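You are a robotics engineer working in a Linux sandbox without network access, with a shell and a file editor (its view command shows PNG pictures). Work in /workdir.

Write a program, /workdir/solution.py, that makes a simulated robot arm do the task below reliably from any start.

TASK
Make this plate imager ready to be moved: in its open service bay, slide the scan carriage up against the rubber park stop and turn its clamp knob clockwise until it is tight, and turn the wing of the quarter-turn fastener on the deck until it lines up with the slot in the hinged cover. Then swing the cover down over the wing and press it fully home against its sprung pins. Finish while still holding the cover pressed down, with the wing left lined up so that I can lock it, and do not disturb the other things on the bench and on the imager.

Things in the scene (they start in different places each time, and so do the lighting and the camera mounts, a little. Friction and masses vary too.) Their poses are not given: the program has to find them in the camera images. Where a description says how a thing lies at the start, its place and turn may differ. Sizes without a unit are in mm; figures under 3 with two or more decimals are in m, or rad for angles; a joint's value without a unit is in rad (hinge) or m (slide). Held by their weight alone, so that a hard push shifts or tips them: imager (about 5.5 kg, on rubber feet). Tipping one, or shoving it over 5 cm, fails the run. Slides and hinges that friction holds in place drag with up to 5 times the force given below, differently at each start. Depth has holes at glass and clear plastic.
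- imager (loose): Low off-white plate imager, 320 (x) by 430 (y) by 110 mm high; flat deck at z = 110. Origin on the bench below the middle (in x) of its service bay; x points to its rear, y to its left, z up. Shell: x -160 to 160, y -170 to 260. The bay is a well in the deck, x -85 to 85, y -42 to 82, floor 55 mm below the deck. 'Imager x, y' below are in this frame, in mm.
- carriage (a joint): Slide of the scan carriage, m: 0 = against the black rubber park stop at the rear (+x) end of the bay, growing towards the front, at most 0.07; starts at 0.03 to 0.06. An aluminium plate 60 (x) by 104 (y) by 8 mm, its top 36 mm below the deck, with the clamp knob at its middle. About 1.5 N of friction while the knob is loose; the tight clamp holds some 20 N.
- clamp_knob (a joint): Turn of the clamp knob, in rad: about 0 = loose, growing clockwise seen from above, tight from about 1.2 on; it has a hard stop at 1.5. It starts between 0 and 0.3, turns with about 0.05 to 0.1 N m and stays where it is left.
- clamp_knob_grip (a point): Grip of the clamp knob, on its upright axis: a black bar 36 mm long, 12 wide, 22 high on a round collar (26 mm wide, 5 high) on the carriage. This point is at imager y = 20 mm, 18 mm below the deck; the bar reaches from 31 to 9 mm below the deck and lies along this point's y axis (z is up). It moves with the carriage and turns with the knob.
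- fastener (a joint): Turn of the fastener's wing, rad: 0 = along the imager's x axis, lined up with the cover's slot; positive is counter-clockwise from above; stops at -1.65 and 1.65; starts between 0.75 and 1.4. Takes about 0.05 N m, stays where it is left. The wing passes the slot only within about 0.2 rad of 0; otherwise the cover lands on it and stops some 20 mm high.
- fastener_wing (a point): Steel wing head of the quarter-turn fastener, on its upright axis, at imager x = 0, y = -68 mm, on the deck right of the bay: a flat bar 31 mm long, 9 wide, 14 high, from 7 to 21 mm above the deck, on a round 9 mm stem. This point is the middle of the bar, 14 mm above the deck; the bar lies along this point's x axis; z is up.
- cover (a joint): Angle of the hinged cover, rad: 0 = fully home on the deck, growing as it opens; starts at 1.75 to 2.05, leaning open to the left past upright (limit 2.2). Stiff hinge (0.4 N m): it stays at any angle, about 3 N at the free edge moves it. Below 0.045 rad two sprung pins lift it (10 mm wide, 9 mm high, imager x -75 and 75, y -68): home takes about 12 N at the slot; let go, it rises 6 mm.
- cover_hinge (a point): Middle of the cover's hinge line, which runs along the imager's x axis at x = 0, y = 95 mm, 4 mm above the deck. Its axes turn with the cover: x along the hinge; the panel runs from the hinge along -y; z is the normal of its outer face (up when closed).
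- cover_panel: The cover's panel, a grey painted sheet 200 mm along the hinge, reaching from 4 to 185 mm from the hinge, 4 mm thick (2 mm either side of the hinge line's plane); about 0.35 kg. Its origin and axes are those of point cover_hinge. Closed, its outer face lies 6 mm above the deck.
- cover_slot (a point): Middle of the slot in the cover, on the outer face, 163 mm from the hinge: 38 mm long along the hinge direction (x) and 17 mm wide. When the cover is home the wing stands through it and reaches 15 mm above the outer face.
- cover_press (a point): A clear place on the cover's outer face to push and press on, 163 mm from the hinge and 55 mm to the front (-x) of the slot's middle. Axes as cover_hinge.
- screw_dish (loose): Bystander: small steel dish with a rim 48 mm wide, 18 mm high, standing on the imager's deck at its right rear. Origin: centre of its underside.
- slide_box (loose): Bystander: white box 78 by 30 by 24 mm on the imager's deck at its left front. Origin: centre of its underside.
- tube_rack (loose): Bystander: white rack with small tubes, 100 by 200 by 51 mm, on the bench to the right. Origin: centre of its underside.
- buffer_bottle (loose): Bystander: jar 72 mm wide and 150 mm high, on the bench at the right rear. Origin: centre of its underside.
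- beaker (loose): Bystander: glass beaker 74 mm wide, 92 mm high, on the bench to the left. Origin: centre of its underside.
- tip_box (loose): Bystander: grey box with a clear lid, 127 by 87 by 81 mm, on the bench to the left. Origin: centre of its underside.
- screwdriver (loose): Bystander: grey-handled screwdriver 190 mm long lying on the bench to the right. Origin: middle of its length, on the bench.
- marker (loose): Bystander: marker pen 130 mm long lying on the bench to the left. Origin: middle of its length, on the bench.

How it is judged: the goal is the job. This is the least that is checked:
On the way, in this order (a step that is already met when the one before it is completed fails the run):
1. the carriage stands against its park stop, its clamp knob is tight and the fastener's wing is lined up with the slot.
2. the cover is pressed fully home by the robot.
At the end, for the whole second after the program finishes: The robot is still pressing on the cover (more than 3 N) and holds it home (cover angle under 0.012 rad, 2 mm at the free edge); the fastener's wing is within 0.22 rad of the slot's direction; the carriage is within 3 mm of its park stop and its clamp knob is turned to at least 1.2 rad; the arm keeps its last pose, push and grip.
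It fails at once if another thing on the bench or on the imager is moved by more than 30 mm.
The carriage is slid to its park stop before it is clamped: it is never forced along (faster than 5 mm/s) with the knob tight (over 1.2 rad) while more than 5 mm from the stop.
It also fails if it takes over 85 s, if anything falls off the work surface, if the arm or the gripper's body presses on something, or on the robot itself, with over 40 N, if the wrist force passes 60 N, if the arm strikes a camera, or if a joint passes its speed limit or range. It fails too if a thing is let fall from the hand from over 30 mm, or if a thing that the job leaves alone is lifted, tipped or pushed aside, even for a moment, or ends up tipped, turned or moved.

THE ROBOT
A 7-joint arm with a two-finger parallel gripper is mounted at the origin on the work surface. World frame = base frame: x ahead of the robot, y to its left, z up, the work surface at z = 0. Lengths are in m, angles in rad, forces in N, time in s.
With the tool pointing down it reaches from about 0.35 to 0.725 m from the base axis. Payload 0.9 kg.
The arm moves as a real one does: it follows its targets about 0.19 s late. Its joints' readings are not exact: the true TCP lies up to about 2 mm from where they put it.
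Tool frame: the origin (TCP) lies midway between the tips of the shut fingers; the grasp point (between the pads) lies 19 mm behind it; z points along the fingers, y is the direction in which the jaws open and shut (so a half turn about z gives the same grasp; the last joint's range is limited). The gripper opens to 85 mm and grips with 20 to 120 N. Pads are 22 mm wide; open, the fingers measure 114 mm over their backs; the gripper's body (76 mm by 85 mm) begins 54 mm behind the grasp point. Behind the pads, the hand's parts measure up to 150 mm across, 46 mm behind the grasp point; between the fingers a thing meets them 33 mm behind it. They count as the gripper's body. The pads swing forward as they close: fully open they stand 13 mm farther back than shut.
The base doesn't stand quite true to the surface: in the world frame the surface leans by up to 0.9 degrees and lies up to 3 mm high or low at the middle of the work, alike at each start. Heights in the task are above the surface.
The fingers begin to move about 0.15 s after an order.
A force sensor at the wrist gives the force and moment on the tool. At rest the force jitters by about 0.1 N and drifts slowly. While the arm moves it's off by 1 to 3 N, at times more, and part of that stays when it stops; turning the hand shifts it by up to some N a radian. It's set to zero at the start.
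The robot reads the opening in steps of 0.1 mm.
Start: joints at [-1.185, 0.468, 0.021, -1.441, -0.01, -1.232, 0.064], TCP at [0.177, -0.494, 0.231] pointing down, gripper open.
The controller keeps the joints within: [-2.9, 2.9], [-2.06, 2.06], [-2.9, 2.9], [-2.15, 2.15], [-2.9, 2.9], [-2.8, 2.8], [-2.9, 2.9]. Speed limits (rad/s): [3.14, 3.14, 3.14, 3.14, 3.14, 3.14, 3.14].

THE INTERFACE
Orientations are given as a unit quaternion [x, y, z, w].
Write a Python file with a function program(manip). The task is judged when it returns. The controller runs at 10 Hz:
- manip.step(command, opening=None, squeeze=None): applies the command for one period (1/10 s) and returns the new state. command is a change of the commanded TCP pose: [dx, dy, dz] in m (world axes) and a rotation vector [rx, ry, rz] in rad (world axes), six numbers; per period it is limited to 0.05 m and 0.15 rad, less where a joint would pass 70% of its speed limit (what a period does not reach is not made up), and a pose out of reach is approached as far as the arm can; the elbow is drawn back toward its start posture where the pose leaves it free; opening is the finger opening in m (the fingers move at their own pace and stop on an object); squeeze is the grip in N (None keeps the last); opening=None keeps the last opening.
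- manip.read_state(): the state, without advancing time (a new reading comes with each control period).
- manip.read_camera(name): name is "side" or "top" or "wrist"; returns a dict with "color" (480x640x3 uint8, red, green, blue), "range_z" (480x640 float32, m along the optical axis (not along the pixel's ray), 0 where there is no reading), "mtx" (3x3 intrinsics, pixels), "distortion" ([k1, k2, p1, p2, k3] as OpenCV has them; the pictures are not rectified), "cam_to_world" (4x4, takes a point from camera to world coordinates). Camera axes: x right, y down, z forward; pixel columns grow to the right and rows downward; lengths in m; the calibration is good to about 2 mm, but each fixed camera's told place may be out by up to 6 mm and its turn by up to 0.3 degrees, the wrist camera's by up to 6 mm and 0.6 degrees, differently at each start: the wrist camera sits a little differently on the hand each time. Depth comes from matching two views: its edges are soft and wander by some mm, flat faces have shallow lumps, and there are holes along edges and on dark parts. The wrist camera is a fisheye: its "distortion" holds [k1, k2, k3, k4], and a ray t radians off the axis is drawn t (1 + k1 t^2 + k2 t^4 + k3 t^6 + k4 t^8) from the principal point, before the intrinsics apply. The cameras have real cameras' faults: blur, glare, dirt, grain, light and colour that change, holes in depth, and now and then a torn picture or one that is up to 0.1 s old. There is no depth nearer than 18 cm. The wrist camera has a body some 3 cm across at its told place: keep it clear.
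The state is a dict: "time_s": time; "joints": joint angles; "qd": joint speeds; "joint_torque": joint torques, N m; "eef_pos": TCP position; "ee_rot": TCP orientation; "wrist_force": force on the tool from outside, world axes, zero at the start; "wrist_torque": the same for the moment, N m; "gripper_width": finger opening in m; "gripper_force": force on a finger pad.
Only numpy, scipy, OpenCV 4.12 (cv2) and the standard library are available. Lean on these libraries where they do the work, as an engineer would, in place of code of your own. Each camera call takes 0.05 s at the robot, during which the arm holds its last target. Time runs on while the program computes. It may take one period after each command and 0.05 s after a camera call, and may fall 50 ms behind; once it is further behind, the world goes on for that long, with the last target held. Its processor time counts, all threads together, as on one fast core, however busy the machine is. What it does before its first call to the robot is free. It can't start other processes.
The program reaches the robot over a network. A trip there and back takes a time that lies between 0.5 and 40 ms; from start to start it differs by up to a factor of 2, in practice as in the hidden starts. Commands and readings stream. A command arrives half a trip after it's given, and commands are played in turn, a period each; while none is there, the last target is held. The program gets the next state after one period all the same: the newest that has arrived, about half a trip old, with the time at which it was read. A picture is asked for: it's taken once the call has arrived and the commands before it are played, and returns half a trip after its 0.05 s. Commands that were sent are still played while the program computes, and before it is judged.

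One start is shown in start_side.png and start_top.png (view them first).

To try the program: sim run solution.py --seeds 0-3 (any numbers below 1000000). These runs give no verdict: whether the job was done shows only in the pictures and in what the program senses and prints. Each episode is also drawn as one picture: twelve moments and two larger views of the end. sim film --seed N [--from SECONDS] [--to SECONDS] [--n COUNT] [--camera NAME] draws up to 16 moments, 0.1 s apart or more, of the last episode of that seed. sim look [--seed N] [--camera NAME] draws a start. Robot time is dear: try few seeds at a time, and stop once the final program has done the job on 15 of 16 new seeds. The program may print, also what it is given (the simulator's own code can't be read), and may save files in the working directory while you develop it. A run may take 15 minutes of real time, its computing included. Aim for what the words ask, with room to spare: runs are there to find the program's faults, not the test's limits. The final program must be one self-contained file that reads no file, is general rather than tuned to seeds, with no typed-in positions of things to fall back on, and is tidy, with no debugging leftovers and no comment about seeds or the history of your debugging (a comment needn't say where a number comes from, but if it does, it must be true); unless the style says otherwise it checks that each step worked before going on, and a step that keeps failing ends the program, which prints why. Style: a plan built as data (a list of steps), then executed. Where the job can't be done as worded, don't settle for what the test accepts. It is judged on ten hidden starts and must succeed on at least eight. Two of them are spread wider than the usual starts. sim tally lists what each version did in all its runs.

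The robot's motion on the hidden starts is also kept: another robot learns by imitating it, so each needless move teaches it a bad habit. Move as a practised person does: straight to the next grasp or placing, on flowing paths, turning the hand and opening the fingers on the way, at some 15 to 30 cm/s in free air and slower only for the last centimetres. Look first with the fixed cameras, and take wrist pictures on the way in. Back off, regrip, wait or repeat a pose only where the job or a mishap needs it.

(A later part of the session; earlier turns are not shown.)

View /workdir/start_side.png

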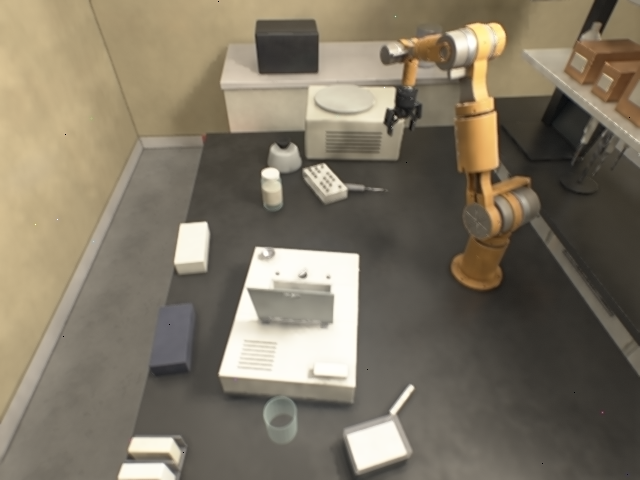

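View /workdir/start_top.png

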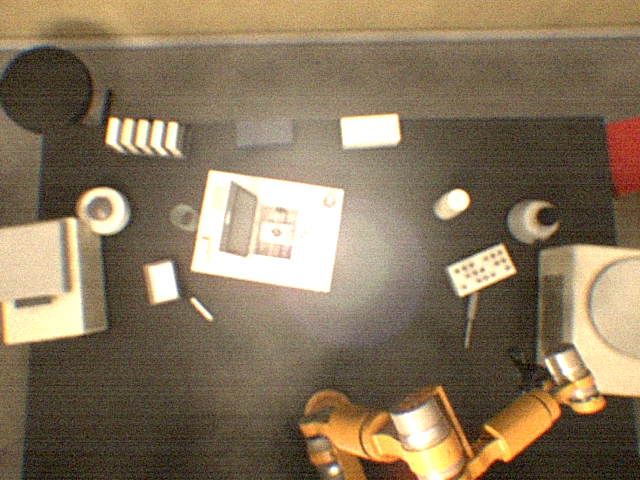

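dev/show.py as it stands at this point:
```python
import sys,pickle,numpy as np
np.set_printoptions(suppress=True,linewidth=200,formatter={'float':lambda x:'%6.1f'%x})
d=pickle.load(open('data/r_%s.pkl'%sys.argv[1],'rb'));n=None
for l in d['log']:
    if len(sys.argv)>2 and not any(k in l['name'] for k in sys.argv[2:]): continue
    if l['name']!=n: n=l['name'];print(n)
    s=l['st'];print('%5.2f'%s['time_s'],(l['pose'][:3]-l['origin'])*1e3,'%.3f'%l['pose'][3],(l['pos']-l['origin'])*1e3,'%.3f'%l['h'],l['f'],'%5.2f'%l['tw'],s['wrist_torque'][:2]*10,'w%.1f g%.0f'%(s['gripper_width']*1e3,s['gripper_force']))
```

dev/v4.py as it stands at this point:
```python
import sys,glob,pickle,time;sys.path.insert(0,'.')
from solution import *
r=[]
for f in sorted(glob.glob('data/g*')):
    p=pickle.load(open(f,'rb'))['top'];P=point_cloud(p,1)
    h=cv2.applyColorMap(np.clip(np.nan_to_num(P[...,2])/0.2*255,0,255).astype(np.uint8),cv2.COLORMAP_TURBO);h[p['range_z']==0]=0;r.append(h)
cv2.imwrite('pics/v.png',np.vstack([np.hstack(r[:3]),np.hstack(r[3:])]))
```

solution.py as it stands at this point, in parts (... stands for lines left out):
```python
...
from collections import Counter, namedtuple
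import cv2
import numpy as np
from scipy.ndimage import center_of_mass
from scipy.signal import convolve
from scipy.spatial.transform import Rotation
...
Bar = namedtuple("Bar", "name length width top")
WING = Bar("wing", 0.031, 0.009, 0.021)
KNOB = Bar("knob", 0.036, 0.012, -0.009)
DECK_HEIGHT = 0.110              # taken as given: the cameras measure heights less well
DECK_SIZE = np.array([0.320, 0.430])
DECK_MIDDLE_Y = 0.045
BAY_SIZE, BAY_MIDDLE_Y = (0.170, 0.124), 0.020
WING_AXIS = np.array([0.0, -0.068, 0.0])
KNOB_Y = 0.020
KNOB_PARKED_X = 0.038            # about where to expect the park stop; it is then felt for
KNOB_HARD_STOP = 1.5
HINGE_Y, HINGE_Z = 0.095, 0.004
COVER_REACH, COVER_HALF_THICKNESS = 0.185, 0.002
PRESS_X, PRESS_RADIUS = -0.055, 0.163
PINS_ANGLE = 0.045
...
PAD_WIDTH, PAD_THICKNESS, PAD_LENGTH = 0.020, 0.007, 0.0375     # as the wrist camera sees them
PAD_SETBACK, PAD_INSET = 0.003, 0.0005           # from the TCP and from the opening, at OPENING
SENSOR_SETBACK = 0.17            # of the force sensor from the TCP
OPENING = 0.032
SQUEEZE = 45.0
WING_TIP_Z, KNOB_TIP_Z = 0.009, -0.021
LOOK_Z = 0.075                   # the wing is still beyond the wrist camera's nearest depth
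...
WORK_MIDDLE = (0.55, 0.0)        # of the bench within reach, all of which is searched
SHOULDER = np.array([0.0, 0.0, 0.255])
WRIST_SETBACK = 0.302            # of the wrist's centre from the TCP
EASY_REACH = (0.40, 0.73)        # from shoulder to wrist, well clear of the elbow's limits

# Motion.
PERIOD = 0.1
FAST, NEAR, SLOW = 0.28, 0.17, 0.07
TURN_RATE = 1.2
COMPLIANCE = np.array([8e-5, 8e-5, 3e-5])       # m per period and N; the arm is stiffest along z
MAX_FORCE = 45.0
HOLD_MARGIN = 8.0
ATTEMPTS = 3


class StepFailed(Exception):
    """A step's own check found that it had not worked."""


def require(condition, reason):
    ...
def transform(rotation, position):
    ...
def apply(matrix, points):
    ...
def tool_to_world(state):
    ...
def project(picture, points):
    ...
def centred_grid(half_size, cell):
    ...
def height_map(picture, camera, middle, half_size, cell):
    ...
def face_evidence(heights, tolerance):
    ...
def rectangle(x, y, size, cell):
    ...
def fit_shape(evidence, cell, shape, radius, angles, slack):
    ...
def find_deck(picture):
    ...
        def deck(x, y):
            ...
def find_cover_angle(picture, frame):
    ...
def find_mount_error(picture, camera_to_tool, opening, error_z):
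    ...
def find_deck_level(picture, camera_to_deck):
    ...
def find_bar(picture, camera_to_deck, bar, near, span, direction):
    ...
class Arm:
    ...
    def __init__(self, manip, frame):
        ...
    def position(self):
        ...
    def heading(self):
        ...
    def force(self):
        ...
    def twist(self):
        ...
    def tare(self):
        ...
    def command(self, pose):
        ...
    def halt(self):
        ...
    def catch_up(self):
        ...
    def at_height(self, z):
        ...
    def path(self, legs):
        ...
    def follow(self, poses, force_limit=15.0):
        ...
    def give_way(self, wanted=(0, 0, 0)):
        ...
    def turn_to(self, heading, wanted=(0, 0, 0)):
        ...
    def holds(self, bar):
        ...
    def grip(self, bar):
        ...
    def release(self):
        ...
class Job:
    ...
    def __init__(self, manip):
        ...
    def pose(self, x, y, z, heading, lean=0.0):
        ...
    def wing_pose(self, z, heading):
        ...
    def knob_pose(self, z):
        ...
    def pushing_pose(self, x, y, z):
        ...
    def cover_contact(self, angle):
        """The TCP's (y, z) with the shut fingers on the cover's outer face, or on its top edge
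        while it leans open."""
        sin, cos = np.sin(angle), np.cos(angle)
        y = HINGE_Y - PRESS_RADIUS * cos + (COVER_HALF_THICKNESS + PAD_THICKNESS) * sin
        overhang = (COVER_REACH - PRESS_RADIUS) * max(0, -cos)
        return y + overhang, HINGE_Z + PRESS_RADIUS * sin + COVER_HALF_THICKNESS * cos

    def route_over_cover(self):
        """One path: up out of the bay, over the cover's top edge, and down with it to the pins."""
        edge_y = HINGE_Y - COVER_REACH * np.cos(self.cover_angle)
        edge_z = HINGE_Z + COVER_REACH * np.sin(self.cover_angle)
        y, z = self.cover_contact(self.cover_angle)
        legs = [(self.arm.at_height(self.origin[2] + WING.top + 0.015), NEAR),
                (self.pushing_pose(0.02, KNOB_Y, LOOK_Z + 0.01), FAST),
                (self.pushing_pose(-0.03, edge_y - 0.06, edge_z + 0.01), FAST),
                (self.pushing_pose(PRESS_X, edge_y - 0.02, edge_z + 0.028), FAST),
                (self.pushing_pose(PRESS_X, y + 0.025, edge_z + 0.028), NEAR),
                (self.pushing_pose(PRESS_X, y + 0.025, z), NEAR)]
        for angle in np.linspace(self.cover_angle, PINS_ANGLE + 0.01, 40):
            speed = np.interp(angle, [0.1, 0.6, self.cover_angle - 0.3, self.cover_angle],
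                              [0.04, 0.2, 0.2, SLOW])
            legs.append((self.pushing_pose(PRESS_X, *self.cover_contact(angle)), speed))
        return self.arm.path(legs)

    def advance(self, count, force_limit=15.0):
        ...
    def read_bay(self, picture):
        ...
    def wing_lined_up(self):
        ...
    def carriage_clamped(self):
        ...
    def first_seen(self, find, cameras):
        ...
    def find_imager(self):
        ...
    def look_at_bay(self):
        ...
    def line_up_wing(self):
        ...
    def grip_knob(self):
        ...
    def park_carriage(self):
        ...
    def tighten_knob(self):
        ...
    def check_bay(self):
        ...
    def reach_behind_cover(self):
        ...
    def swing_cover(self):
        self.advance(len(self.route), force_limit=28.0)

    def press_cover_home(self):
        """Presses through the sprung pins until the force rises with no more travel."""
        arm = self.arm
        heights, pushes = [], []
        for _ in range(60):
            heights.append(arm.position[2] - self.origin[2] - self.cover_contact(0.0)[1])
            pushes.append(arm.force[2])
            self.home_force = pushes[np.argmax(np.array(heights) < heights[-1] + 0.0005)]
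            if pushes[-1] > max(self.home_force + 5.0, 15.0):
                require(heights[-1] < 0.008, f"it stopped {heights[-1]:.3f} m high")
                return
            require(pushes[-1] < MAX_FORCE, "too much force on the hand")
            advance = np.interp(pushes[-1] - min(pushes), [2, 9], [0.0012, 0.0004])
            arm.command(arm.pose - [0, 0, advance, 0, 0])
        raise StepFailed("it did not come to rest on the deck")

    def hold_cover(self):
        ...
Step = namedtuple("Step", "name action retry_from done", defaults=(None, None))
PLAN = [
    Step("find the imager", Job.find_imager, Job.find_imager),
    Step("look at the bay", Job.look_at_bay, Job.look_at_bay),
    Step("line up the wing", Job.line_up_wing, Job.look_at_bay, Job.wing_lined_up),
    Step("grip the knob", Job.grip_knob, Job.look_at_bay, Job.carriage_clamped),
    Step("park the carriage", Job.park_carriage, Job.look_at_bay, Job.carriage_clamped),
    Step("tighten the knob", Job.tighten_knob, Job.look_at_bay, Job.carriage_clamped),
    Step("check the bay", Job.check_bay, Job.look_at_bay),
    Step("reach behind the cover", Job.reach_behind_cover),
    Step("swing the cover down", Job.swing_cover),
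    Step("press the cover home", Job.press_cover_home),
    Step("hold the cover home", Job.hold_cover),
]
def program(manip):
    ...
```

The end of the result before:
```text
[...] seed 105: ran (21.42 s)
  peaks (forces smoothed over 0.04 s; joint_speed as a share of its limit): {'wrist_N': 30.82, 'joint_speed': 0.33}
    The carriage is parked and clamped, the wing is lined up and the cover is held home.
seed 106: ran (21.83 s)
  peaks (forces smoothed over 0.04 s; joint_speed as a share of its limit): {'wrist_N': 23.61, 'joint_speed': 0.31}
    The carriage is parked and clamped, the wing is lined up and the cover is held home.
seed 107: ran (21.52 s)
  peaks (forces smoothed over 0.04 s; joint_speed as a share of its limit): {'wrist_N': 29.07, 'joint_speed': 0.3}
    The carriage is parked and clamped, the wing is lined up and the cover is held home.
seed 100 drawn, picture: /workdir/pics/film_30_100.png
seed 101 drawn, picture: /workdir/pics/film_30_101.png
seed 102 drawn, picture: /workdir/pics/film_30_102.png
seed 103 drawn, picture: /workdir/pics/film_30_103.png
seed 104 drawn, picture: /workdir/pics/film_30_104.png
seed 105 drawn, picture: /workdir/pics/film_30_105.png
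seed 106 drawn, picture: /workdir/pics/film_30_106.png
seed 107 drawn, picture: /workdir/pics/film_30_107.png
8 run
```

```bash
cd /workdir; cat > dev/mont.py <<'E'
import sys,glob,cv2,numpy as np
I=[]
for f in sorted(glob.glob(sys.argv[1])):
    im=cv2.resize(cv2.imread(f)[675:],None,fx=.75,fy=.75);cv2.putText(im,f[-7:-4],(5,40),0,1,(0,0,255),2);I.append(im)
cv2.imwrite('pics/v.png',np.vstack([np.hstack(I[i:i+2]) for i in range(0,len(I),2)]))
E
python3 dev/mont.py 'pics/film_30_*'; python3 dev/show.py 57_12 swing | cut -c1-100; python3 - <<'E'
import pickle,glob,numpy as np
for f in sorted(glob.glob('data/r_*')):
    d=pickle.load(open(f,'rb'));L=[l for l in d['log'] if l['name'].startswith('swing')]
    print(f,[int(np.linalg.norm(l['f'])) for l in L])
E
```

View /workdir/pics/v.png

```text
swing the cover down
15.05 [ -55.0  205.4  163.9] 0.000 [ -53.8  196.3  190.0] -0.002 [  -0.5    1.7    0.4]  0.01 [   0.
15.15 [ -55.0  202.1  154.9] 0.000 [ -54.5  201.6  179.5] -0.001 [   1.2    2.4    0.1]  0.01 [   0.
15.25 [ -55.0  196.7  151.1] 0.000 [ -55.0  202.5  167.5] -0.001 [   0.7    1.5   -0.5] -0.00 [  -0.
15.35 [ -55.0  189.7  151.0] 0.000 [ -55.4  201.5  158.7] 0.001 [   0.1    1.9   -0.0]  0.01 [   0.1
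15.45 [ -55.0  182.1  152.0] 0.000 [ -55.4  197.0  154.2] 0.002 [  -0.2    2.0   -0.9] -0.00 [   0.1
15.55 [ -55.0  173.3  154.2] 0.000 [ -55.1  190.5  152.8] 0.002 [  -1.2    9.2    3.7] -0.04 [  10.7
15.65 [ -55.0  162.4  157.4] 0.000 [ -54.5  186.2  152.8] 0.006 [  -1.3   13.6   12.8] -0.03 [  14.8
15.75 [ -55.0  148.4  161.0] 0.000 [ -54.0  177.6  153.6] 0.007 [  -0.6   10.7   10.5] -0.02 [  12.6
15.85 [ -55.0  131.6  163.9] 0.000 [ -53.9  166.3  155.9] 0.007 [  -0.1    8.8    8.6] -0.02 [  10.5
15.95 [ -55.0  112.7  165.6] 0.000 [ -53.9  152.7  158.5] 0.008 [  -0.9    8.3    7.4] -0.03 [   8.6
16.05 [ -55.0   93.0  165.5] 0.000 [ -53.9  136.4  160.8] 0.009 [  -0.6    7.6    6.6] -0.02 [   7.2
16.15 [ -55.0   73.3  163.2] 0.000 [ -54.0  117.5  162.9] 0.008 [   0.4    6.1   -0.6] -0.01 [   7.1
16.25 [ -55.0   54.0  158.6] 0.000 [ -54.1   98.1  162.8] 0.008 [   1.9    5.3   -2.2]  0.02 [   8.7
16.35 [ -55.0   35.4  151.7] 0.000 [ -54.5   79.0  160.7] 0.008 [   3.2    6.3   -2.2]  0.02 [  10.0
16.45 [ -55.0   17.8  142.7] 0.000 [ -54.6   60.0  156.3] 0.008 [   3.0    5.9   -1.2]  0.01 [   9.1
16.55 [ -55.0    1.3  131.8] 0.000 [ -54.6   41.7  150.0] 0.008 [   1.0    6.1   -1.6] -0.02 [   8.5
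16.65 [ -55.0  -13.9  119.0] 0.000 [ -54.3   23.7  142.1] 0.007 [  -1.0    4.5   -0.6] -0.03 [   6.6
16.75 [ -55.0  -27.2  105.0] 0.000 [ -54.3    7.0  131.6] 0.007 [  -1.1    5.3   -1.2] -0.03 [   6.1
16.85 [ -55.0  -38.2   90.9] 0.000 [ -54.3   -8.6  119.3] 0.006 [  -0.3    6.8    1.0] -0.02 [   6.5
16.95 [ -55.0  -46.6   77.5] 0.000 [ -54.1  -22.6  106.0] 0.004 [  -0.8    5.7    1.3] -0.00 [   7.2
17.05 [ -55.0  -52.7   65.8] 0.000 [ -54.1  -34.9   92.5] 0.002 [  -0.5    5.2    0.4] -0.00 [   7.6
17.15 [ -55.0  -57.1   55.8] 0.000 [ -54.4  -44.9   79.7] -0.000 [   1.1    5.5    0.7] -0.00 [   7.
17.25 [ -55.0  -60.1   47.3] 0.000 [ -55.0  -52.4   68.2] -0.002 [   1.0    5.2    1.3] -0.00 [   6.
17.35 [ -55.0  -62.3   40.2] 0.000 [ -55.1  -56.7   58.0] -0.002 [   0.6    5.1    0.9]  0.02 [   5.
17.45 [ -55.0  -63.8   34.3] 0.000 [ -55.1  -59.6   49.3] -0.002 [   0.0    4.4    1.0] -0.00 [   4.
17.55 [ -55.0  -64.9   29.3] 0.000 [ -55.2  -61.7   41.9] -0.002 [   0.5    3.9    1.1] -0.01 [   3.
17.65 [ -55.0  -65.8   24.9] 0.000 [ -55.2  -63.2   35.7] -0.001 [  -0.6    4.9    1.2] -0.00 [   4.
17.75 [ -55.0  -66.4   20.9] 0.000 [ -55.2  -64.4   30.4] -0.001 [   0.1    4.1    1.7] -0.02 [   4.
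17.85 [ -55.0  -66.9   17.7] 0.000 [ -55.1  -65.5   25.9] -0.000 [  -0.2    4.4    1.7] -0.01 [   4.
17.95 [ -55.0  -67.2   15.7] 0.000 [ -55.1  -66.2   22.0] -0.000 [  -0.4    4.5    1.6] -0.01 [   4.
18.05 [ -55.0  -67.3   15.0] 0.000 [ -55.1  -66.8   18.9] -0.000 [  -0.1    4.4    1.7] -0.02 [   4.
data/r_46_-14.pkl [1, 0, 0, 0, 0, 0, 6, 6, 8, 10, 9, 9, 9, 8, 7, 6, 6, 6, 7, 7, 7, 7, 6, 6, 6, 6, 6, 6, 6]
data/r_52_2.pkl [1, 1, 1, 1, 1, 1, 10, 10, 10, 9, 10, 8, 7, 7, 7, 7, 7, 7, 7, 7, 6, 7, 7, 6, 7, 6, 6, 6, 6]
data/r_53_-2.pkl [0, 0, 0, 0, 0, 0, 7, 8, 9, 9, 13, 9, 8, 8, 8, 8, 7, 6, 4, 6, 5, 6, 6, 6, 6, 5, 6, 6, 5, 5, 4, 5]
data/r_54_-7.pkl [1, 1, 1, 1, 1, 4, 7, 8, 8, 8, 9, 8, 9, 7, 8, 7, 6, 6, 6, 6, 6, 5, 5, 6, 6, 6, 6, 5, 5]
data/r_57_-2.pkl [1, 1, 1, 0, 14, 18, 15, 14, 13, 10, 8, 6, 8, 9, 8, 7, 7, 8, 6, 6, 7, 5, 6, 5, 6, 6, 6, 6, 6, 6]
data/r_57_12.pkl [1, 2, 1, 1, 2, 9, 18, 14, 12, 11, 10, 6, 6, 7, 6, 6, 4, 5, 6, 5, 5, 5, 5, 5, 4, 4, 5, 4, 4, 4, 4]
data/r_58_-7.pkl [0, 0, 1, 1, 0, 10, 11, 9, 9, 7, 6, 5, 4, 3, 4, 2, 2, 3, 3, 2, 3, 2, 2, 2, 2, 2, 2, 1, 3, 2, 2]
data/r_59_2.pkl [1, 0, 1, 0, 1, 0, 10, 12, 10, 8, 9, 9, 6, 7, 6, 6, 6, 6, 6, 7, 6, 7, 6, 7, 8, 7, 6, 5, 6]
data/r_60_21.pkl [1, 2, 1, 1, 2, 2, 9, 12, 11, 10, 8, 9, 5, 7, 7, 4, 5, 6, 5, 6, 6, 4, 5, 6, 5, 5, 5, 5, 5, 4]
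data/r_62_5.pkl [1, 2, 1, 1, 1, 0, 7, 6, 7, 6, 8, 7, 6, 7, 7, 5, 6, 4, 4, 4, 6, 6, 5, 5, 6, 5, 6, 5, 5]
data/r_62_6.pkl [1, 1, 1, 0, 1, 0, 12, 10, 9, 8, 8, 7, 8, 7, 6, 5, 5, 5, 8, 7, 8, 6, 7, 6, 6, 6, 6, 6, 6]
data/r_64_-13.pkl [1, 0, 0, 0, 0, 1, 6, 10, 11, 10, 9, 9, 8, 6, 5, 6, 6, 6, 6, 7, 7, 7, 7, 6, 5, 6, 5, 6, 6, 6]
data/r_67_-14.pkl [0, 1, 1, 1, 0, 18, 15, 12, 11, 10, 8, 6, 5, 5, 5, 5, 5, 4, 4, 5, 3, 3, 4, 3, 3, 3, 3, 2, 2, 2, 2]
```

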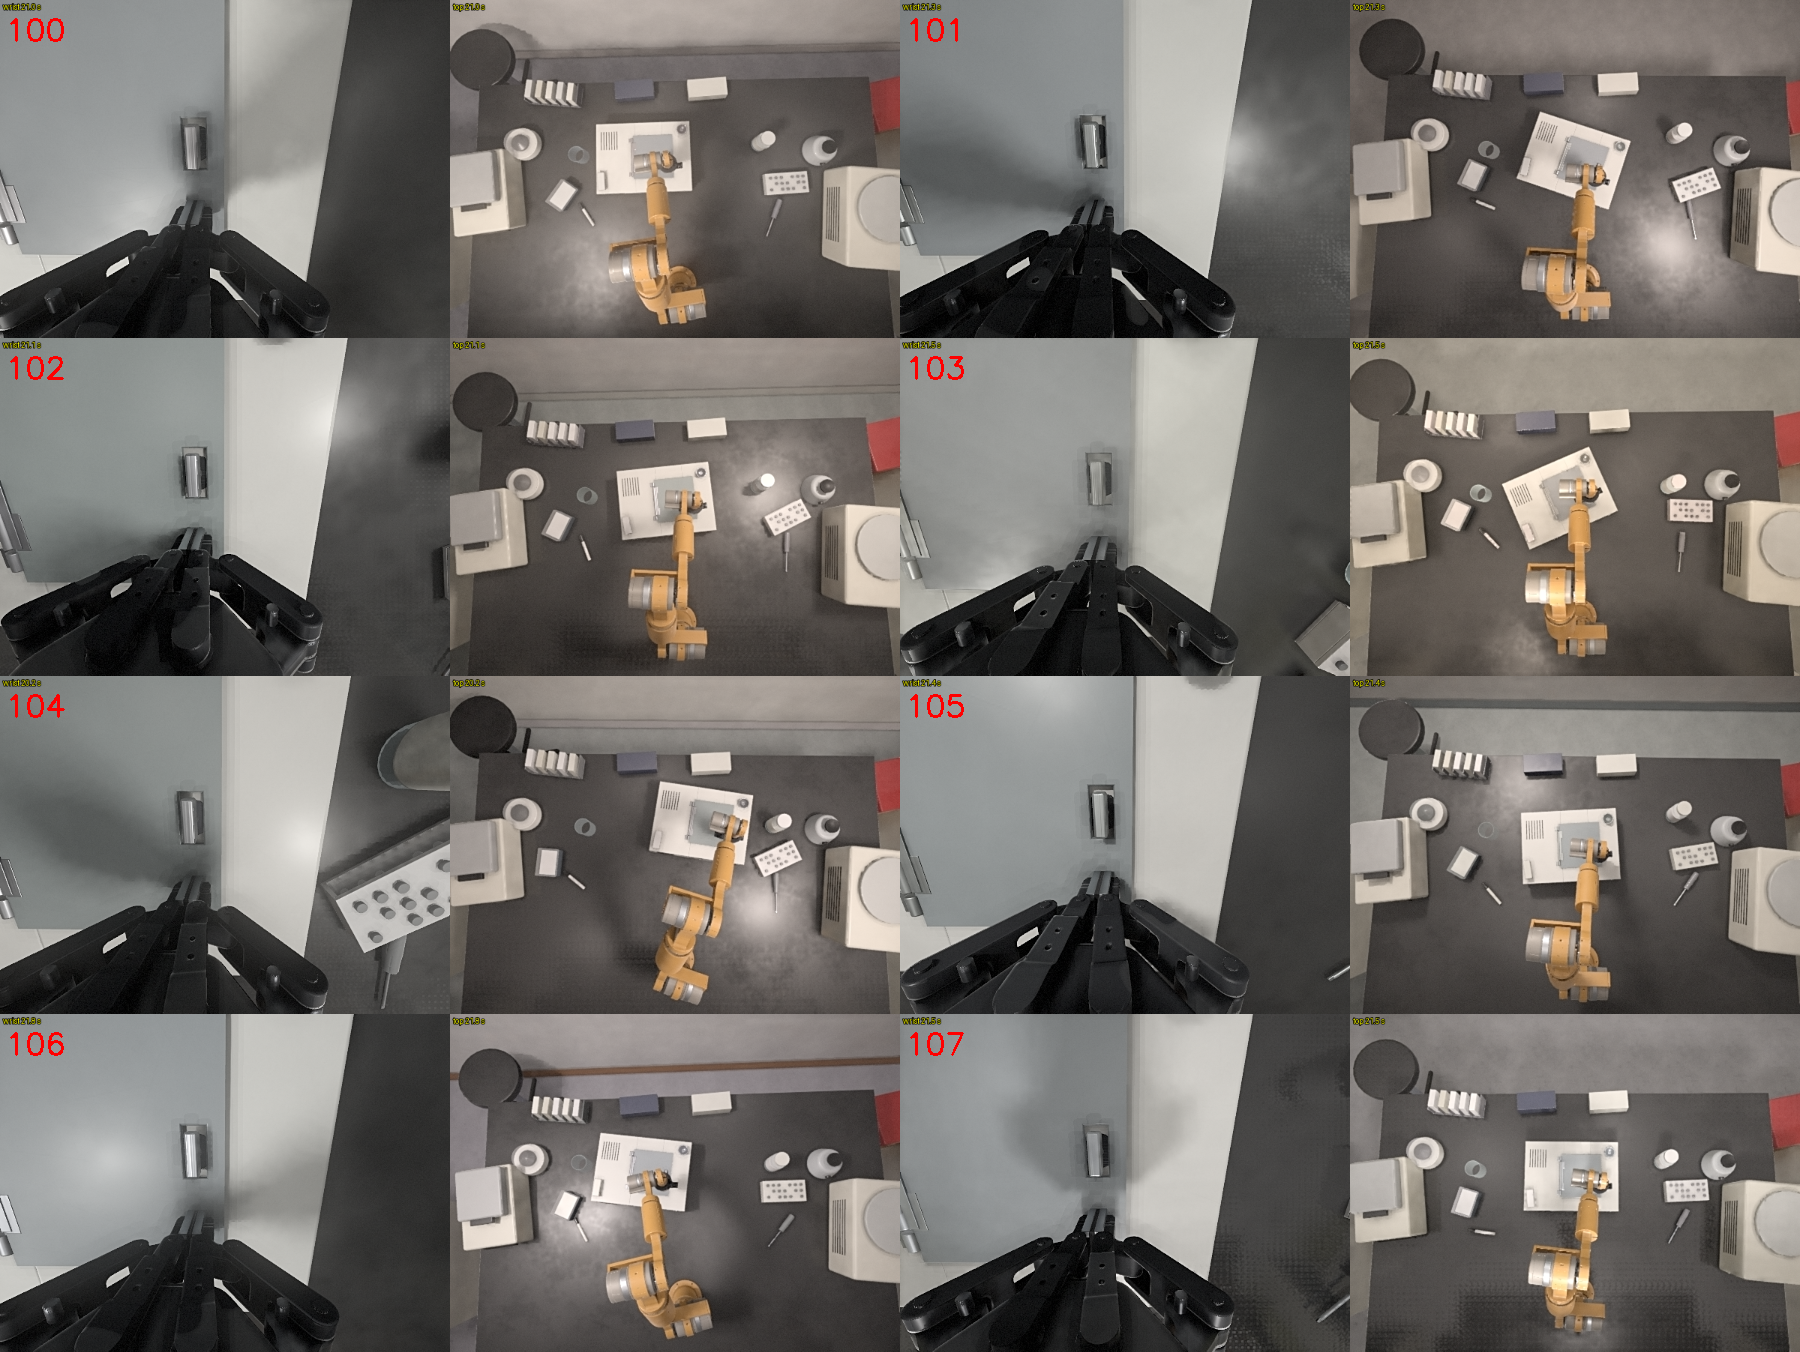

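```bash
cd /workdir; python3 - <<'E'
s=open('solution.py').read()
def rep(a,b):
    global s
    assert s.count(a)==1,a
    s=s.replace(a,b)
rep('''        while it leans open."""
''','''        while it leans open. There they rise a little faster than the edge, so as not to drag
        it back."""
''')
rep("        return y + overhang, HINGE_Z + PRESS_RADIUS * sin + COVER_HALF_THICKNESS * cos\n",
"        return y + overhang, HINGE_Z + PRESS_RADIUS * sin + COVER_HALF_THICKNESS * cos - 0.7 * overhang\n")
rep("        y, z = self.cover_contact(self.cover_angle)\n","        run_up = self.cover_angle + 0.15\n        y, _ = self.cover_contact(run_up)\n")
rep("""(PRESS_X, y + 0.025, edge_z + 0.028), NEAR),
                (self.pushing_pose(PRESS_X, y + 0.025, z), NEAR)]
        for angle in np.linspace(self.cover_angle, PINS_ANGLE + 0.01, 40):
            speed = np.interp(angle, [0.1, 0.6, self.cover_angle - 0.3, self.cover_angle],
                              [0.04, 0.2, 0.2, SLOW])
""","""(PRESS_X, y, edge_z + 0.028), NEAR)]
        for angle in np.linspace(run_up, PINS_ANGLE + 0.01, 40):
            speed = np.interp(angle, [0.1, 0.6, self.cover_angle - 0.3, self.cover_angle, run_up - 0.01, run_up],
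                              [0.04, 0.2, 0.2, SLOW, SLOW, NEAR])
""".replace("""[0.1, 0.6, self.cover_angle - 0.3, self.cover_angle, run_up - 0.01, run_up],
                              [0.04, 0.2, 0.2, SLOW, SLOW, NEAR]""","""[0.1, 0.6, self.cover_angle - 0.3, run_up - 0.05, run_up],
                              [0.04, 0.2, 0.2, SLOW, NEAR]"""))
rep("force_limit=28.0","force_limit=33.0")
rep('''require(heights[-1] < 0.008, f"it stopped {heights[-1]:.3f} m high")''','''require(-0.003 < heights[-1] < 0.007, f"the hand stopped {heights[-1]:+.3f} m from home")''')
rep("HOLD_MARGIN = 8.0\n","HOLD_MARGIN = 8.0                # N, over the push that brings the cover home\n")
open('solution.py','w').write(s)
E
sim run dev/run.py --seeds 6 | tail -9; python3 dev/show.py $(ls -t data | head -1 | sed 's/r_//;s/.pkl//') reach swing | cut -c1-100 | head -36
```

```text
     15.2 reach behind the cover   o [4.6, -0.2, 0.0] wing 0.046 knob 36.9 1.506 | pos [-54.3, 195.3, 190.2] -0.001 f [0.8 1.6 0.6]
     18.3 swing the cover down     o [4.6, -0.2, 0.0] wing 0.046 knob 36.9 1.506 | pos [-55.0, -66.8, 18.9] -0.0 f [0.2 4.  2.6]
     19.9 press the cover home     o [4.6, -0.2, 0.0] wing 0.046 knob 36.9 1.506 | pos [-55.0, -67.7, 6.7] 0.001 f [-4.8  6.7 19.5]
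     21.2 hold the cover home      o [4.6, -0.2, 0.0] wing 0.046 knob 36.9 1.506 | pos [-55.0, -67.7, 6.6] 0.001 f [-6.   7.5 21.8]
    The carriage is parked and clamped, the wing is lined up and the cover is held home.
    after F [21.4 21.2 21.4 21.3 21.1 21.1 21.1 21. ] z [6.6 6.7] homeF 14.10672260372221 drag 5.824652550079203
    tag 56_11 yaw 0.46 cover 2.009371757507324 mount [ 0.000125   -0.00079167  0.00401668]
seed 6 drawn, picture: /workdir/pics/film_31_6.png
1 run
reach behind the cover
14.09 [   7.3   44.6  109.5] 0.000 [  24.5   25.3   82.3] 0.000 [   0.1    1.2    0.8]  0.02 [  -0.2
14.19 [  -2.4   62.0  128.3] 0.000 [  16.6   32.6   94.2] -0.002 [   0.9    1.4    0.2]  0.03 [  -0.
14.29 [ -12.1   80.0  146.9] 0.000 [   8.1   44.9  110.2] -0.003 [   0.2    1.3    1.1]  0.04 [  -0.
14.39 [ -22.2   98.5  164.3] 0.000 [  -0.8   60.4  128.6] -0.004 [  -1.1    1.3    0.9]  0.00 [  -0.
14.49 [ -33.4  118.0  179.5] 0.000 [ -10.2   77.9  146.7] -0.004 [   1.0    1.3    1.4]  0.02 [  -0.
14.59 [ -43.6  137.9  190.5] 0.000 [ -20.3   96.5  163.7] -0.004 [   1.1    1.2    1.1]  0.01 [  -0.
14.69 [ -51.0  157.2  196.6] 0.000 [ -30.7  115.8  178.2] -0.003 [   0.7    0.5    1.1]  0.02 [  -0.
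14.79 [ -54.5  175.3  199.1] 0.000 [ -40.0  135.2  189.1] -0.003 [  -0.4    2.0    0.6]  0.02 [  -0.
14.89 [ -55.0  189.8  197.1] 0.000 [ -46.9  154.2  195.9] -0.003 [  -0.3    2.0    1.0]  0.03 [  -0.
14.99 [ -55.0  199.6  190.0] 0.000 [ -50.9  171.4  198.5] -0.002 [  -0.1    1.4    1.4]  0.04 [   0.
15.09 [ -55.0  204.3  178.0] 0.000 [ -53.7  185.3  196.3] -0.001 [   0.0    1.4    1.4]  0.02 [   0.
15.19 [ -55.0  205.2  162.2] 0.000 [ -54.3  195.3  190.2] -0.001 [   0.8    1.6    0.6]  0.02 [   0.
swing the cover down
15.29 [ -55.0  204.5  147.8] 0.000 [ -54.6  200.8  179.3] -0.000 [  -0.0    1.4    0.8]  0.03 [  -0.
15.39 [ -55.0  202.3  138.7] 0.000 [ -54.9  203.0  165.5] -0.000 [   0.9    1.9   -0.1]  0.03 [   0.
15.49 [ -55.0  197.9  136.0] 0.000 [ -55.2  203.1  153.1] -0.000 [  -0.1    1.1   -0.3]  0.01 [  -0.
15.59 [ -55.0  191.2  138.6] 0.000 [ -55.4  202.6  144.4] 0.003 [   0.4    1.7   -0.4]  0.02 [   0.3
15.69 [ -55.0  182.6  143.3] 0.000 [ -55.4  198.8  140.7] 0.005 [   0.7    1.6    0.3]  0.04 [   0.1
15.79 [ -55.0  172.0  148.4] 0.000 [ -54.8  192.1  140.6] 0.005 [   0.3    1.0    1.0]  0.02 [   0.0
15.89 [ -55.0  159.1  153.6] 0.000 [ -54.8  186.1  142.6] 0.005 [  -1.3   10.3    8.0] -0.01 [  11.1
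15.99 [ -55.0  143.6  158.6] 0.000 [ -54.8  176.1  146.9] 0.006 [  -0.9    9.6    7.7] -0.01 [   9.5
16.09 [ -55.0  126.0  162.7] 0.000 [ -54.8  163.1  151.5] 0.007 [  -1.5    9.5    7.4] -0.02 [   7.9
16.19 [ -55.0  107.0  165.0] 0.000 [ -54.8  147.1  155.7] 0.006 [  -1.0    5.6    4.1]  0.01 [   6.5
16.29 [ -55.0   87.5  164.9] 0.000 [ -54.9  129.3  158.8] 0.006 [  -0.3    4.5   -2.3]  0.01 [   6.5
16.39 [ -55.0   68.2  162.2] 0.000 [ -55.2  110.9  161.3] 0.005 [   1.0    4.6   -3.3]  0.02 [   7.1
16.49 [ -55.0   49.3  157.1] 0.000 [ -55.4   92.2  162.1] 0.005 [   1.3    6.4   -3.4]  0.02 [   8.3
16.59 [ -55.0   31.2  149.8] 0.000 [ -55.8   73.4  160.0] 0.005 [   2.5    5.8   -3.1]  0.03 [   9.3
16.69 [ -55.0   14.0  140.5] 0.000 [ -55.9   54.8  155.2] 0.005 [   1.7    5.3   -2.8]  0.02 [   8.9
16.79 [ -55.0   -2.1  129.3] 0.000 [ -55.7   36.7  148.8] 0.004 [  -0.7    6.1   -1.6] -0.01 [   7.5
16.89 [ -55.0  -16.7  116.3] 0.000 [ -54.9   19.1  140.8] 0.004 [  -0.4    6.6    0.5]  0.00 [   6.6
16.99 [ -55.0  -29.4  102.4] 0.000 [ -54.7    2.8  130.1] 0.004 [  -2.4    5.2    0.1] -0.00 [   6.4
17.09 [ -55.0  -39.8   88.5] 0.000 [ -54.6  -11.9  117.6] 0.003 [  -1.1    6.5    1.5]  0.02 [   7.4
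17.19 [ -55.0  -47.7   75.6] 0.000 [ -54.4  -25.3  104.4] 0.002 [  -0.6    5.8    0.5]  0.01 [   7.5
17.29 [ -55.0  -53.5   64.3] 0.000 [ -54.3  -37.0   90.9] 0.001 [  -0.6    6.4    0.8]  0.01 [   7.5
17.39 [ -55.0  -57.6   54.6] 0.000 [ -54.7  -46.4   78.1] -0.001 [   1.3    6.3    1.0]  0.02 [   7.
```

```bash
cd /workdir; sim run solution.py --seeds 200-207 | grep -v -e printed -e drawn; sim run solution.py --seeds 208-215 | grep -v -e printed -e drawn; sim tally | tail -4; python3 dev/mont.py 'pics/film_*_20[0-7].png'; cp pics/v.png pics/v1.png; python3 - <<'E'
import subprocess,glob,os,shutil
os.makedirs('/tmp/m',exist_ok=True)
for s in range(208,216): shutil.copy(glob.glob('pics/film_*_%d.png'%s)[0],'/tmp/m/%d.png'%s)
subprocess.run(['python3','dev/mont.py','/tmp/m/*'])
E
```

View /workdir/pics/v1.png

View /workdir/pics/v.png

```text
seed 200: ran (21.75 s)
  peaks (forces smoothed over 0.04 s; joint_speed as a share of its limit): {'wrist_N': 29.52, 'joint_speed': 0.3}
    The carriage is parked and clamped, the wing is lined up and the cover is held home.
seed 201: ran (21.44 s)
  peaks (forces smoothed over 0.04 s; joint_speed as a share of its limit): {'wrist_N': 29.84, 'joint_speed': 0.31}
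    The carriage is parked and clamped, the wing is lined up and the cover is held home.
seed 202: ran (21.08 s)
  peaks (forces smoothed over 0.04 s; joint_speed as a share of its limit): {'wrist_N': 28.85, 'joint_speed': 0.33}
    The carriage is parked and clamped, the wing is lined up and the cover is held home.
seed 203: ran (22.44 s)
  peaks (forces smoothed over 0.04 s; joint_speed as a share of its limit): {'wrist_N': 29.56, 'joint_speed': 0.34}
    The carriage is parked and clamped, the wing is lined up and the cover is held home.
seed 204: ran (21.38 s)
  peaks (forces smoothed over 0.04 s; joint_speed as a share of its limit): {'wrist_N': 28.87, 'joint_speed': 0.33}
    The carriage is parked and clamped, the wing is lined up and the cover is held home.
seed 205: ran (20.83 s)
  peaks (forces smoothed over 0.04 s; joint_speed as a share of its limit): {'wrist_N': 24.19, 'joint_speed': 0.32}
    The carriage is parked and clamped, the wing is lined up and the cover is held home.
seed 206: ran (21.72 s)
  peaks (forces smoothed over 0.04 s; joint_speed as a share of its limit): {'wrist_N': 28.42, 'joint_speed': 0.31}
    The carriage is parked and clamped, the wing is lined up and the cover is held home.
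seed 207: ran (21.72 s)
  peaks (forces smoothed over 0.04 s; joint_speed as a share of its limit): {'wrist_N': 31.29, 'joint_speed': 0.35}
    The carriage is parked and clamped, the wing is lined up and the cover is held home.
8 run
seed 208: ran (21.65 s)
  peaks (forces smoothed over 0.04 s; joint_speed as a share of its limit): {'wrist_N': 26.11, 'joint_speed': 0.32}
    The carriage is parked and clamped, the wing is lined up and the cover is held home.
seed 209: ran (21.27 s)
  peaks (forces smoothed over 0.04 s; joint_speed as a share of its limit): {'wrist_N': 26.96, 'joint_speed': 0.32}
    The carriage is parked and clamped, the wing is lined up and the cover is held home.
seed 210: ran (20.57 s)
  peaks (forces smoothed over 0.04 s; joint_speed as a share of its limit): {'wrist_N': 25.5, 'joint_speed': 0.33}
    The carriage is parked and clamped, the wing is lined up and the cover is held home.
seed 211: ran (21.32 s)
  peaks (forces smoothed over 0.04 s; joint_speed as a share of its limit): {'wrist_N': 30.73, 'joint_speed': 0.32}
    The carriage is parked and clamped, the wing is lined up and the cover is held home.
seed 212: ran (21.77 s)
  peaks (forces smoothed over 0.04 s; joint_speed as a share of its limit): {'wrist_N': 28.04, 'joint_speed': 0.33}
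    The carriage is parked and clamped, the wing is lined up and the cover is held home.
seed 213: ran (20.32 s)
  peaks (forces smoothed over 0.04 s; joint_speed as a share of its limit): {'wrist_N': 26.58, 'joint_speed': 0.33}
    The carriage is parked and clamped, the wing is lined up and the cover is held home.
seed 214: ran (21.15 s)
  peaks (forces smoothed over 0.04 s; joint_speed as a share of its limit): {'wrist_N': 27.76, 'joint_speed': 0.34}
    The carriage is parked and clamped, the wing is lined up and the cover is held home.
seed 215: ran (21.89 s)
  peaks (forces smoothed over 0.04 s; joint_speed as a share of its limit): {'wrist_N': 29.38, 'joint_speed': 0.31}
    The carriage is parked and clamped, the wing is lined up and the cover is held home.
8 run
version 4, dev/run.py: 2 runs, on seeds 1-2; peak wrist force 39 N, highest fall 0 mm, largest shift of a thing to be left alone 0 mm
version 5, dev/run.py: 11 runs, on seeds 1,3-11; peak wrist force 57 N, highest fall 0 mm, largest shift of a thing to be left alone 0 mm
version 6, solution.py: 8 runs, on seeds 100-107; peak wrist force 31 N, highest fall 0 mm, largest shift of a thing to be left alone 0 mm
version 7, solution.py as it stands: 16 runs, on seeds 200-215; peak wrist force 31 N, highest fall 0 mm, largest shift of a thing to be left alone 0 mm
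```

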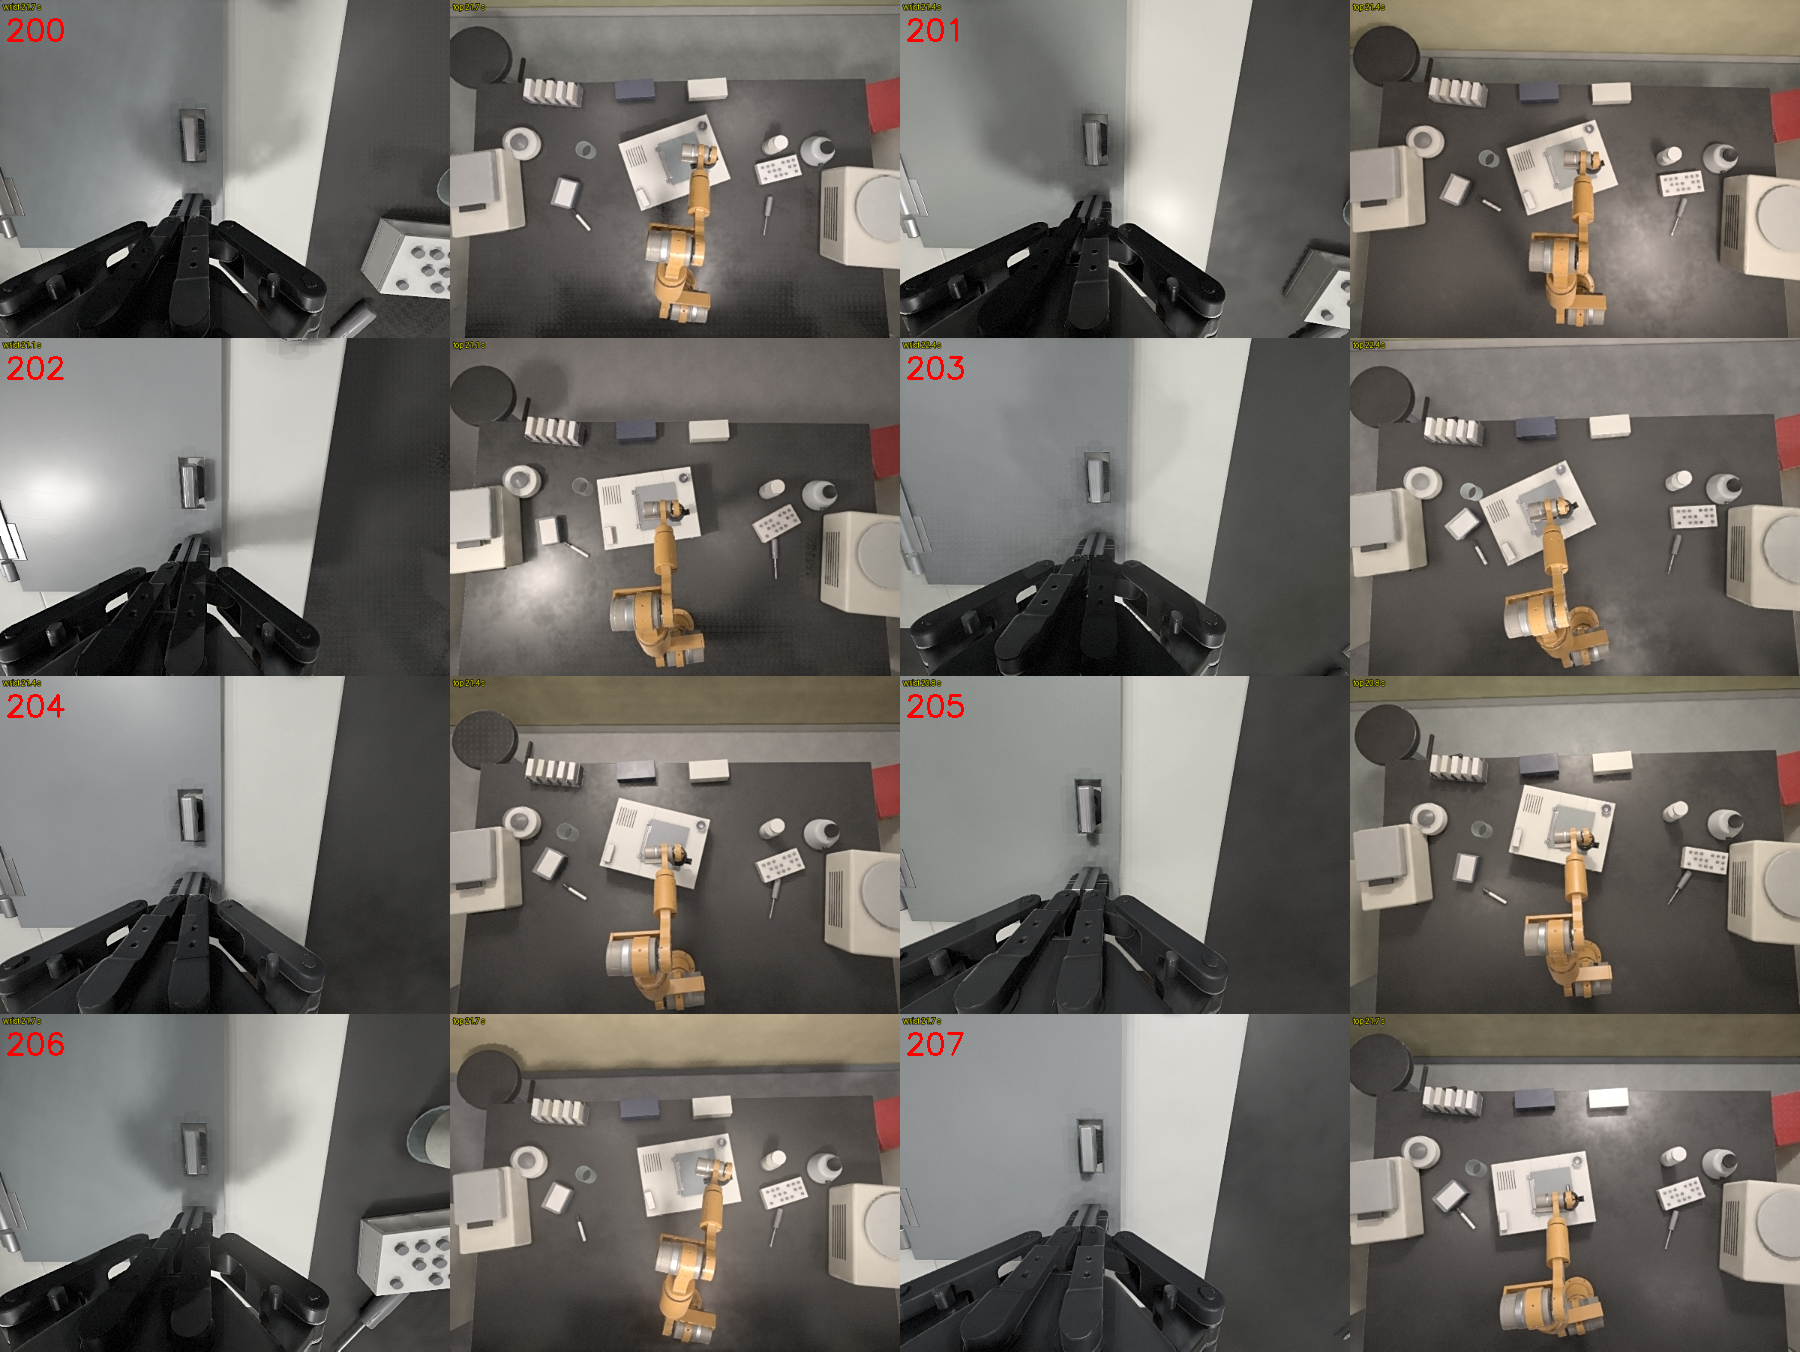

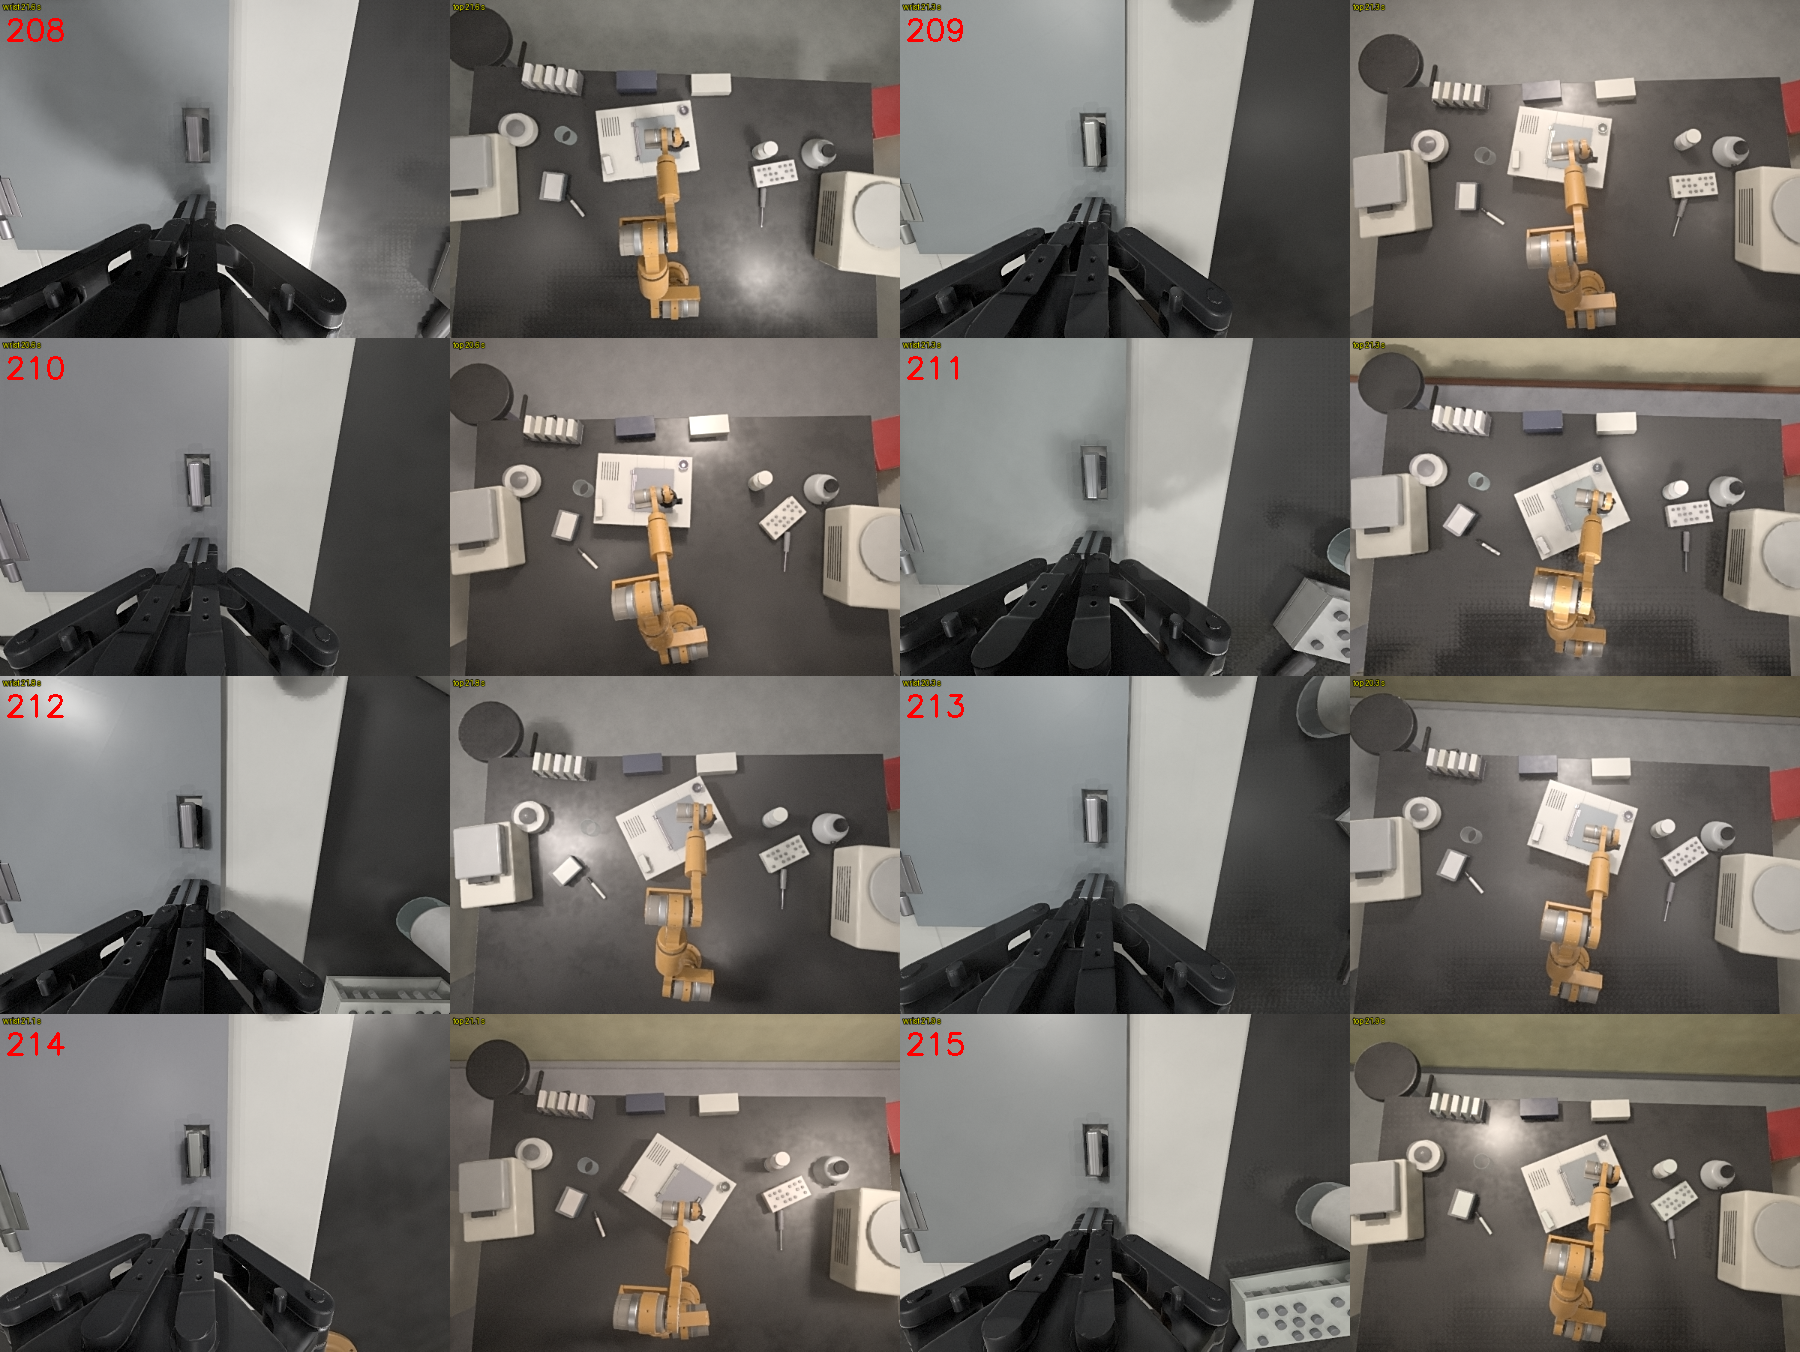

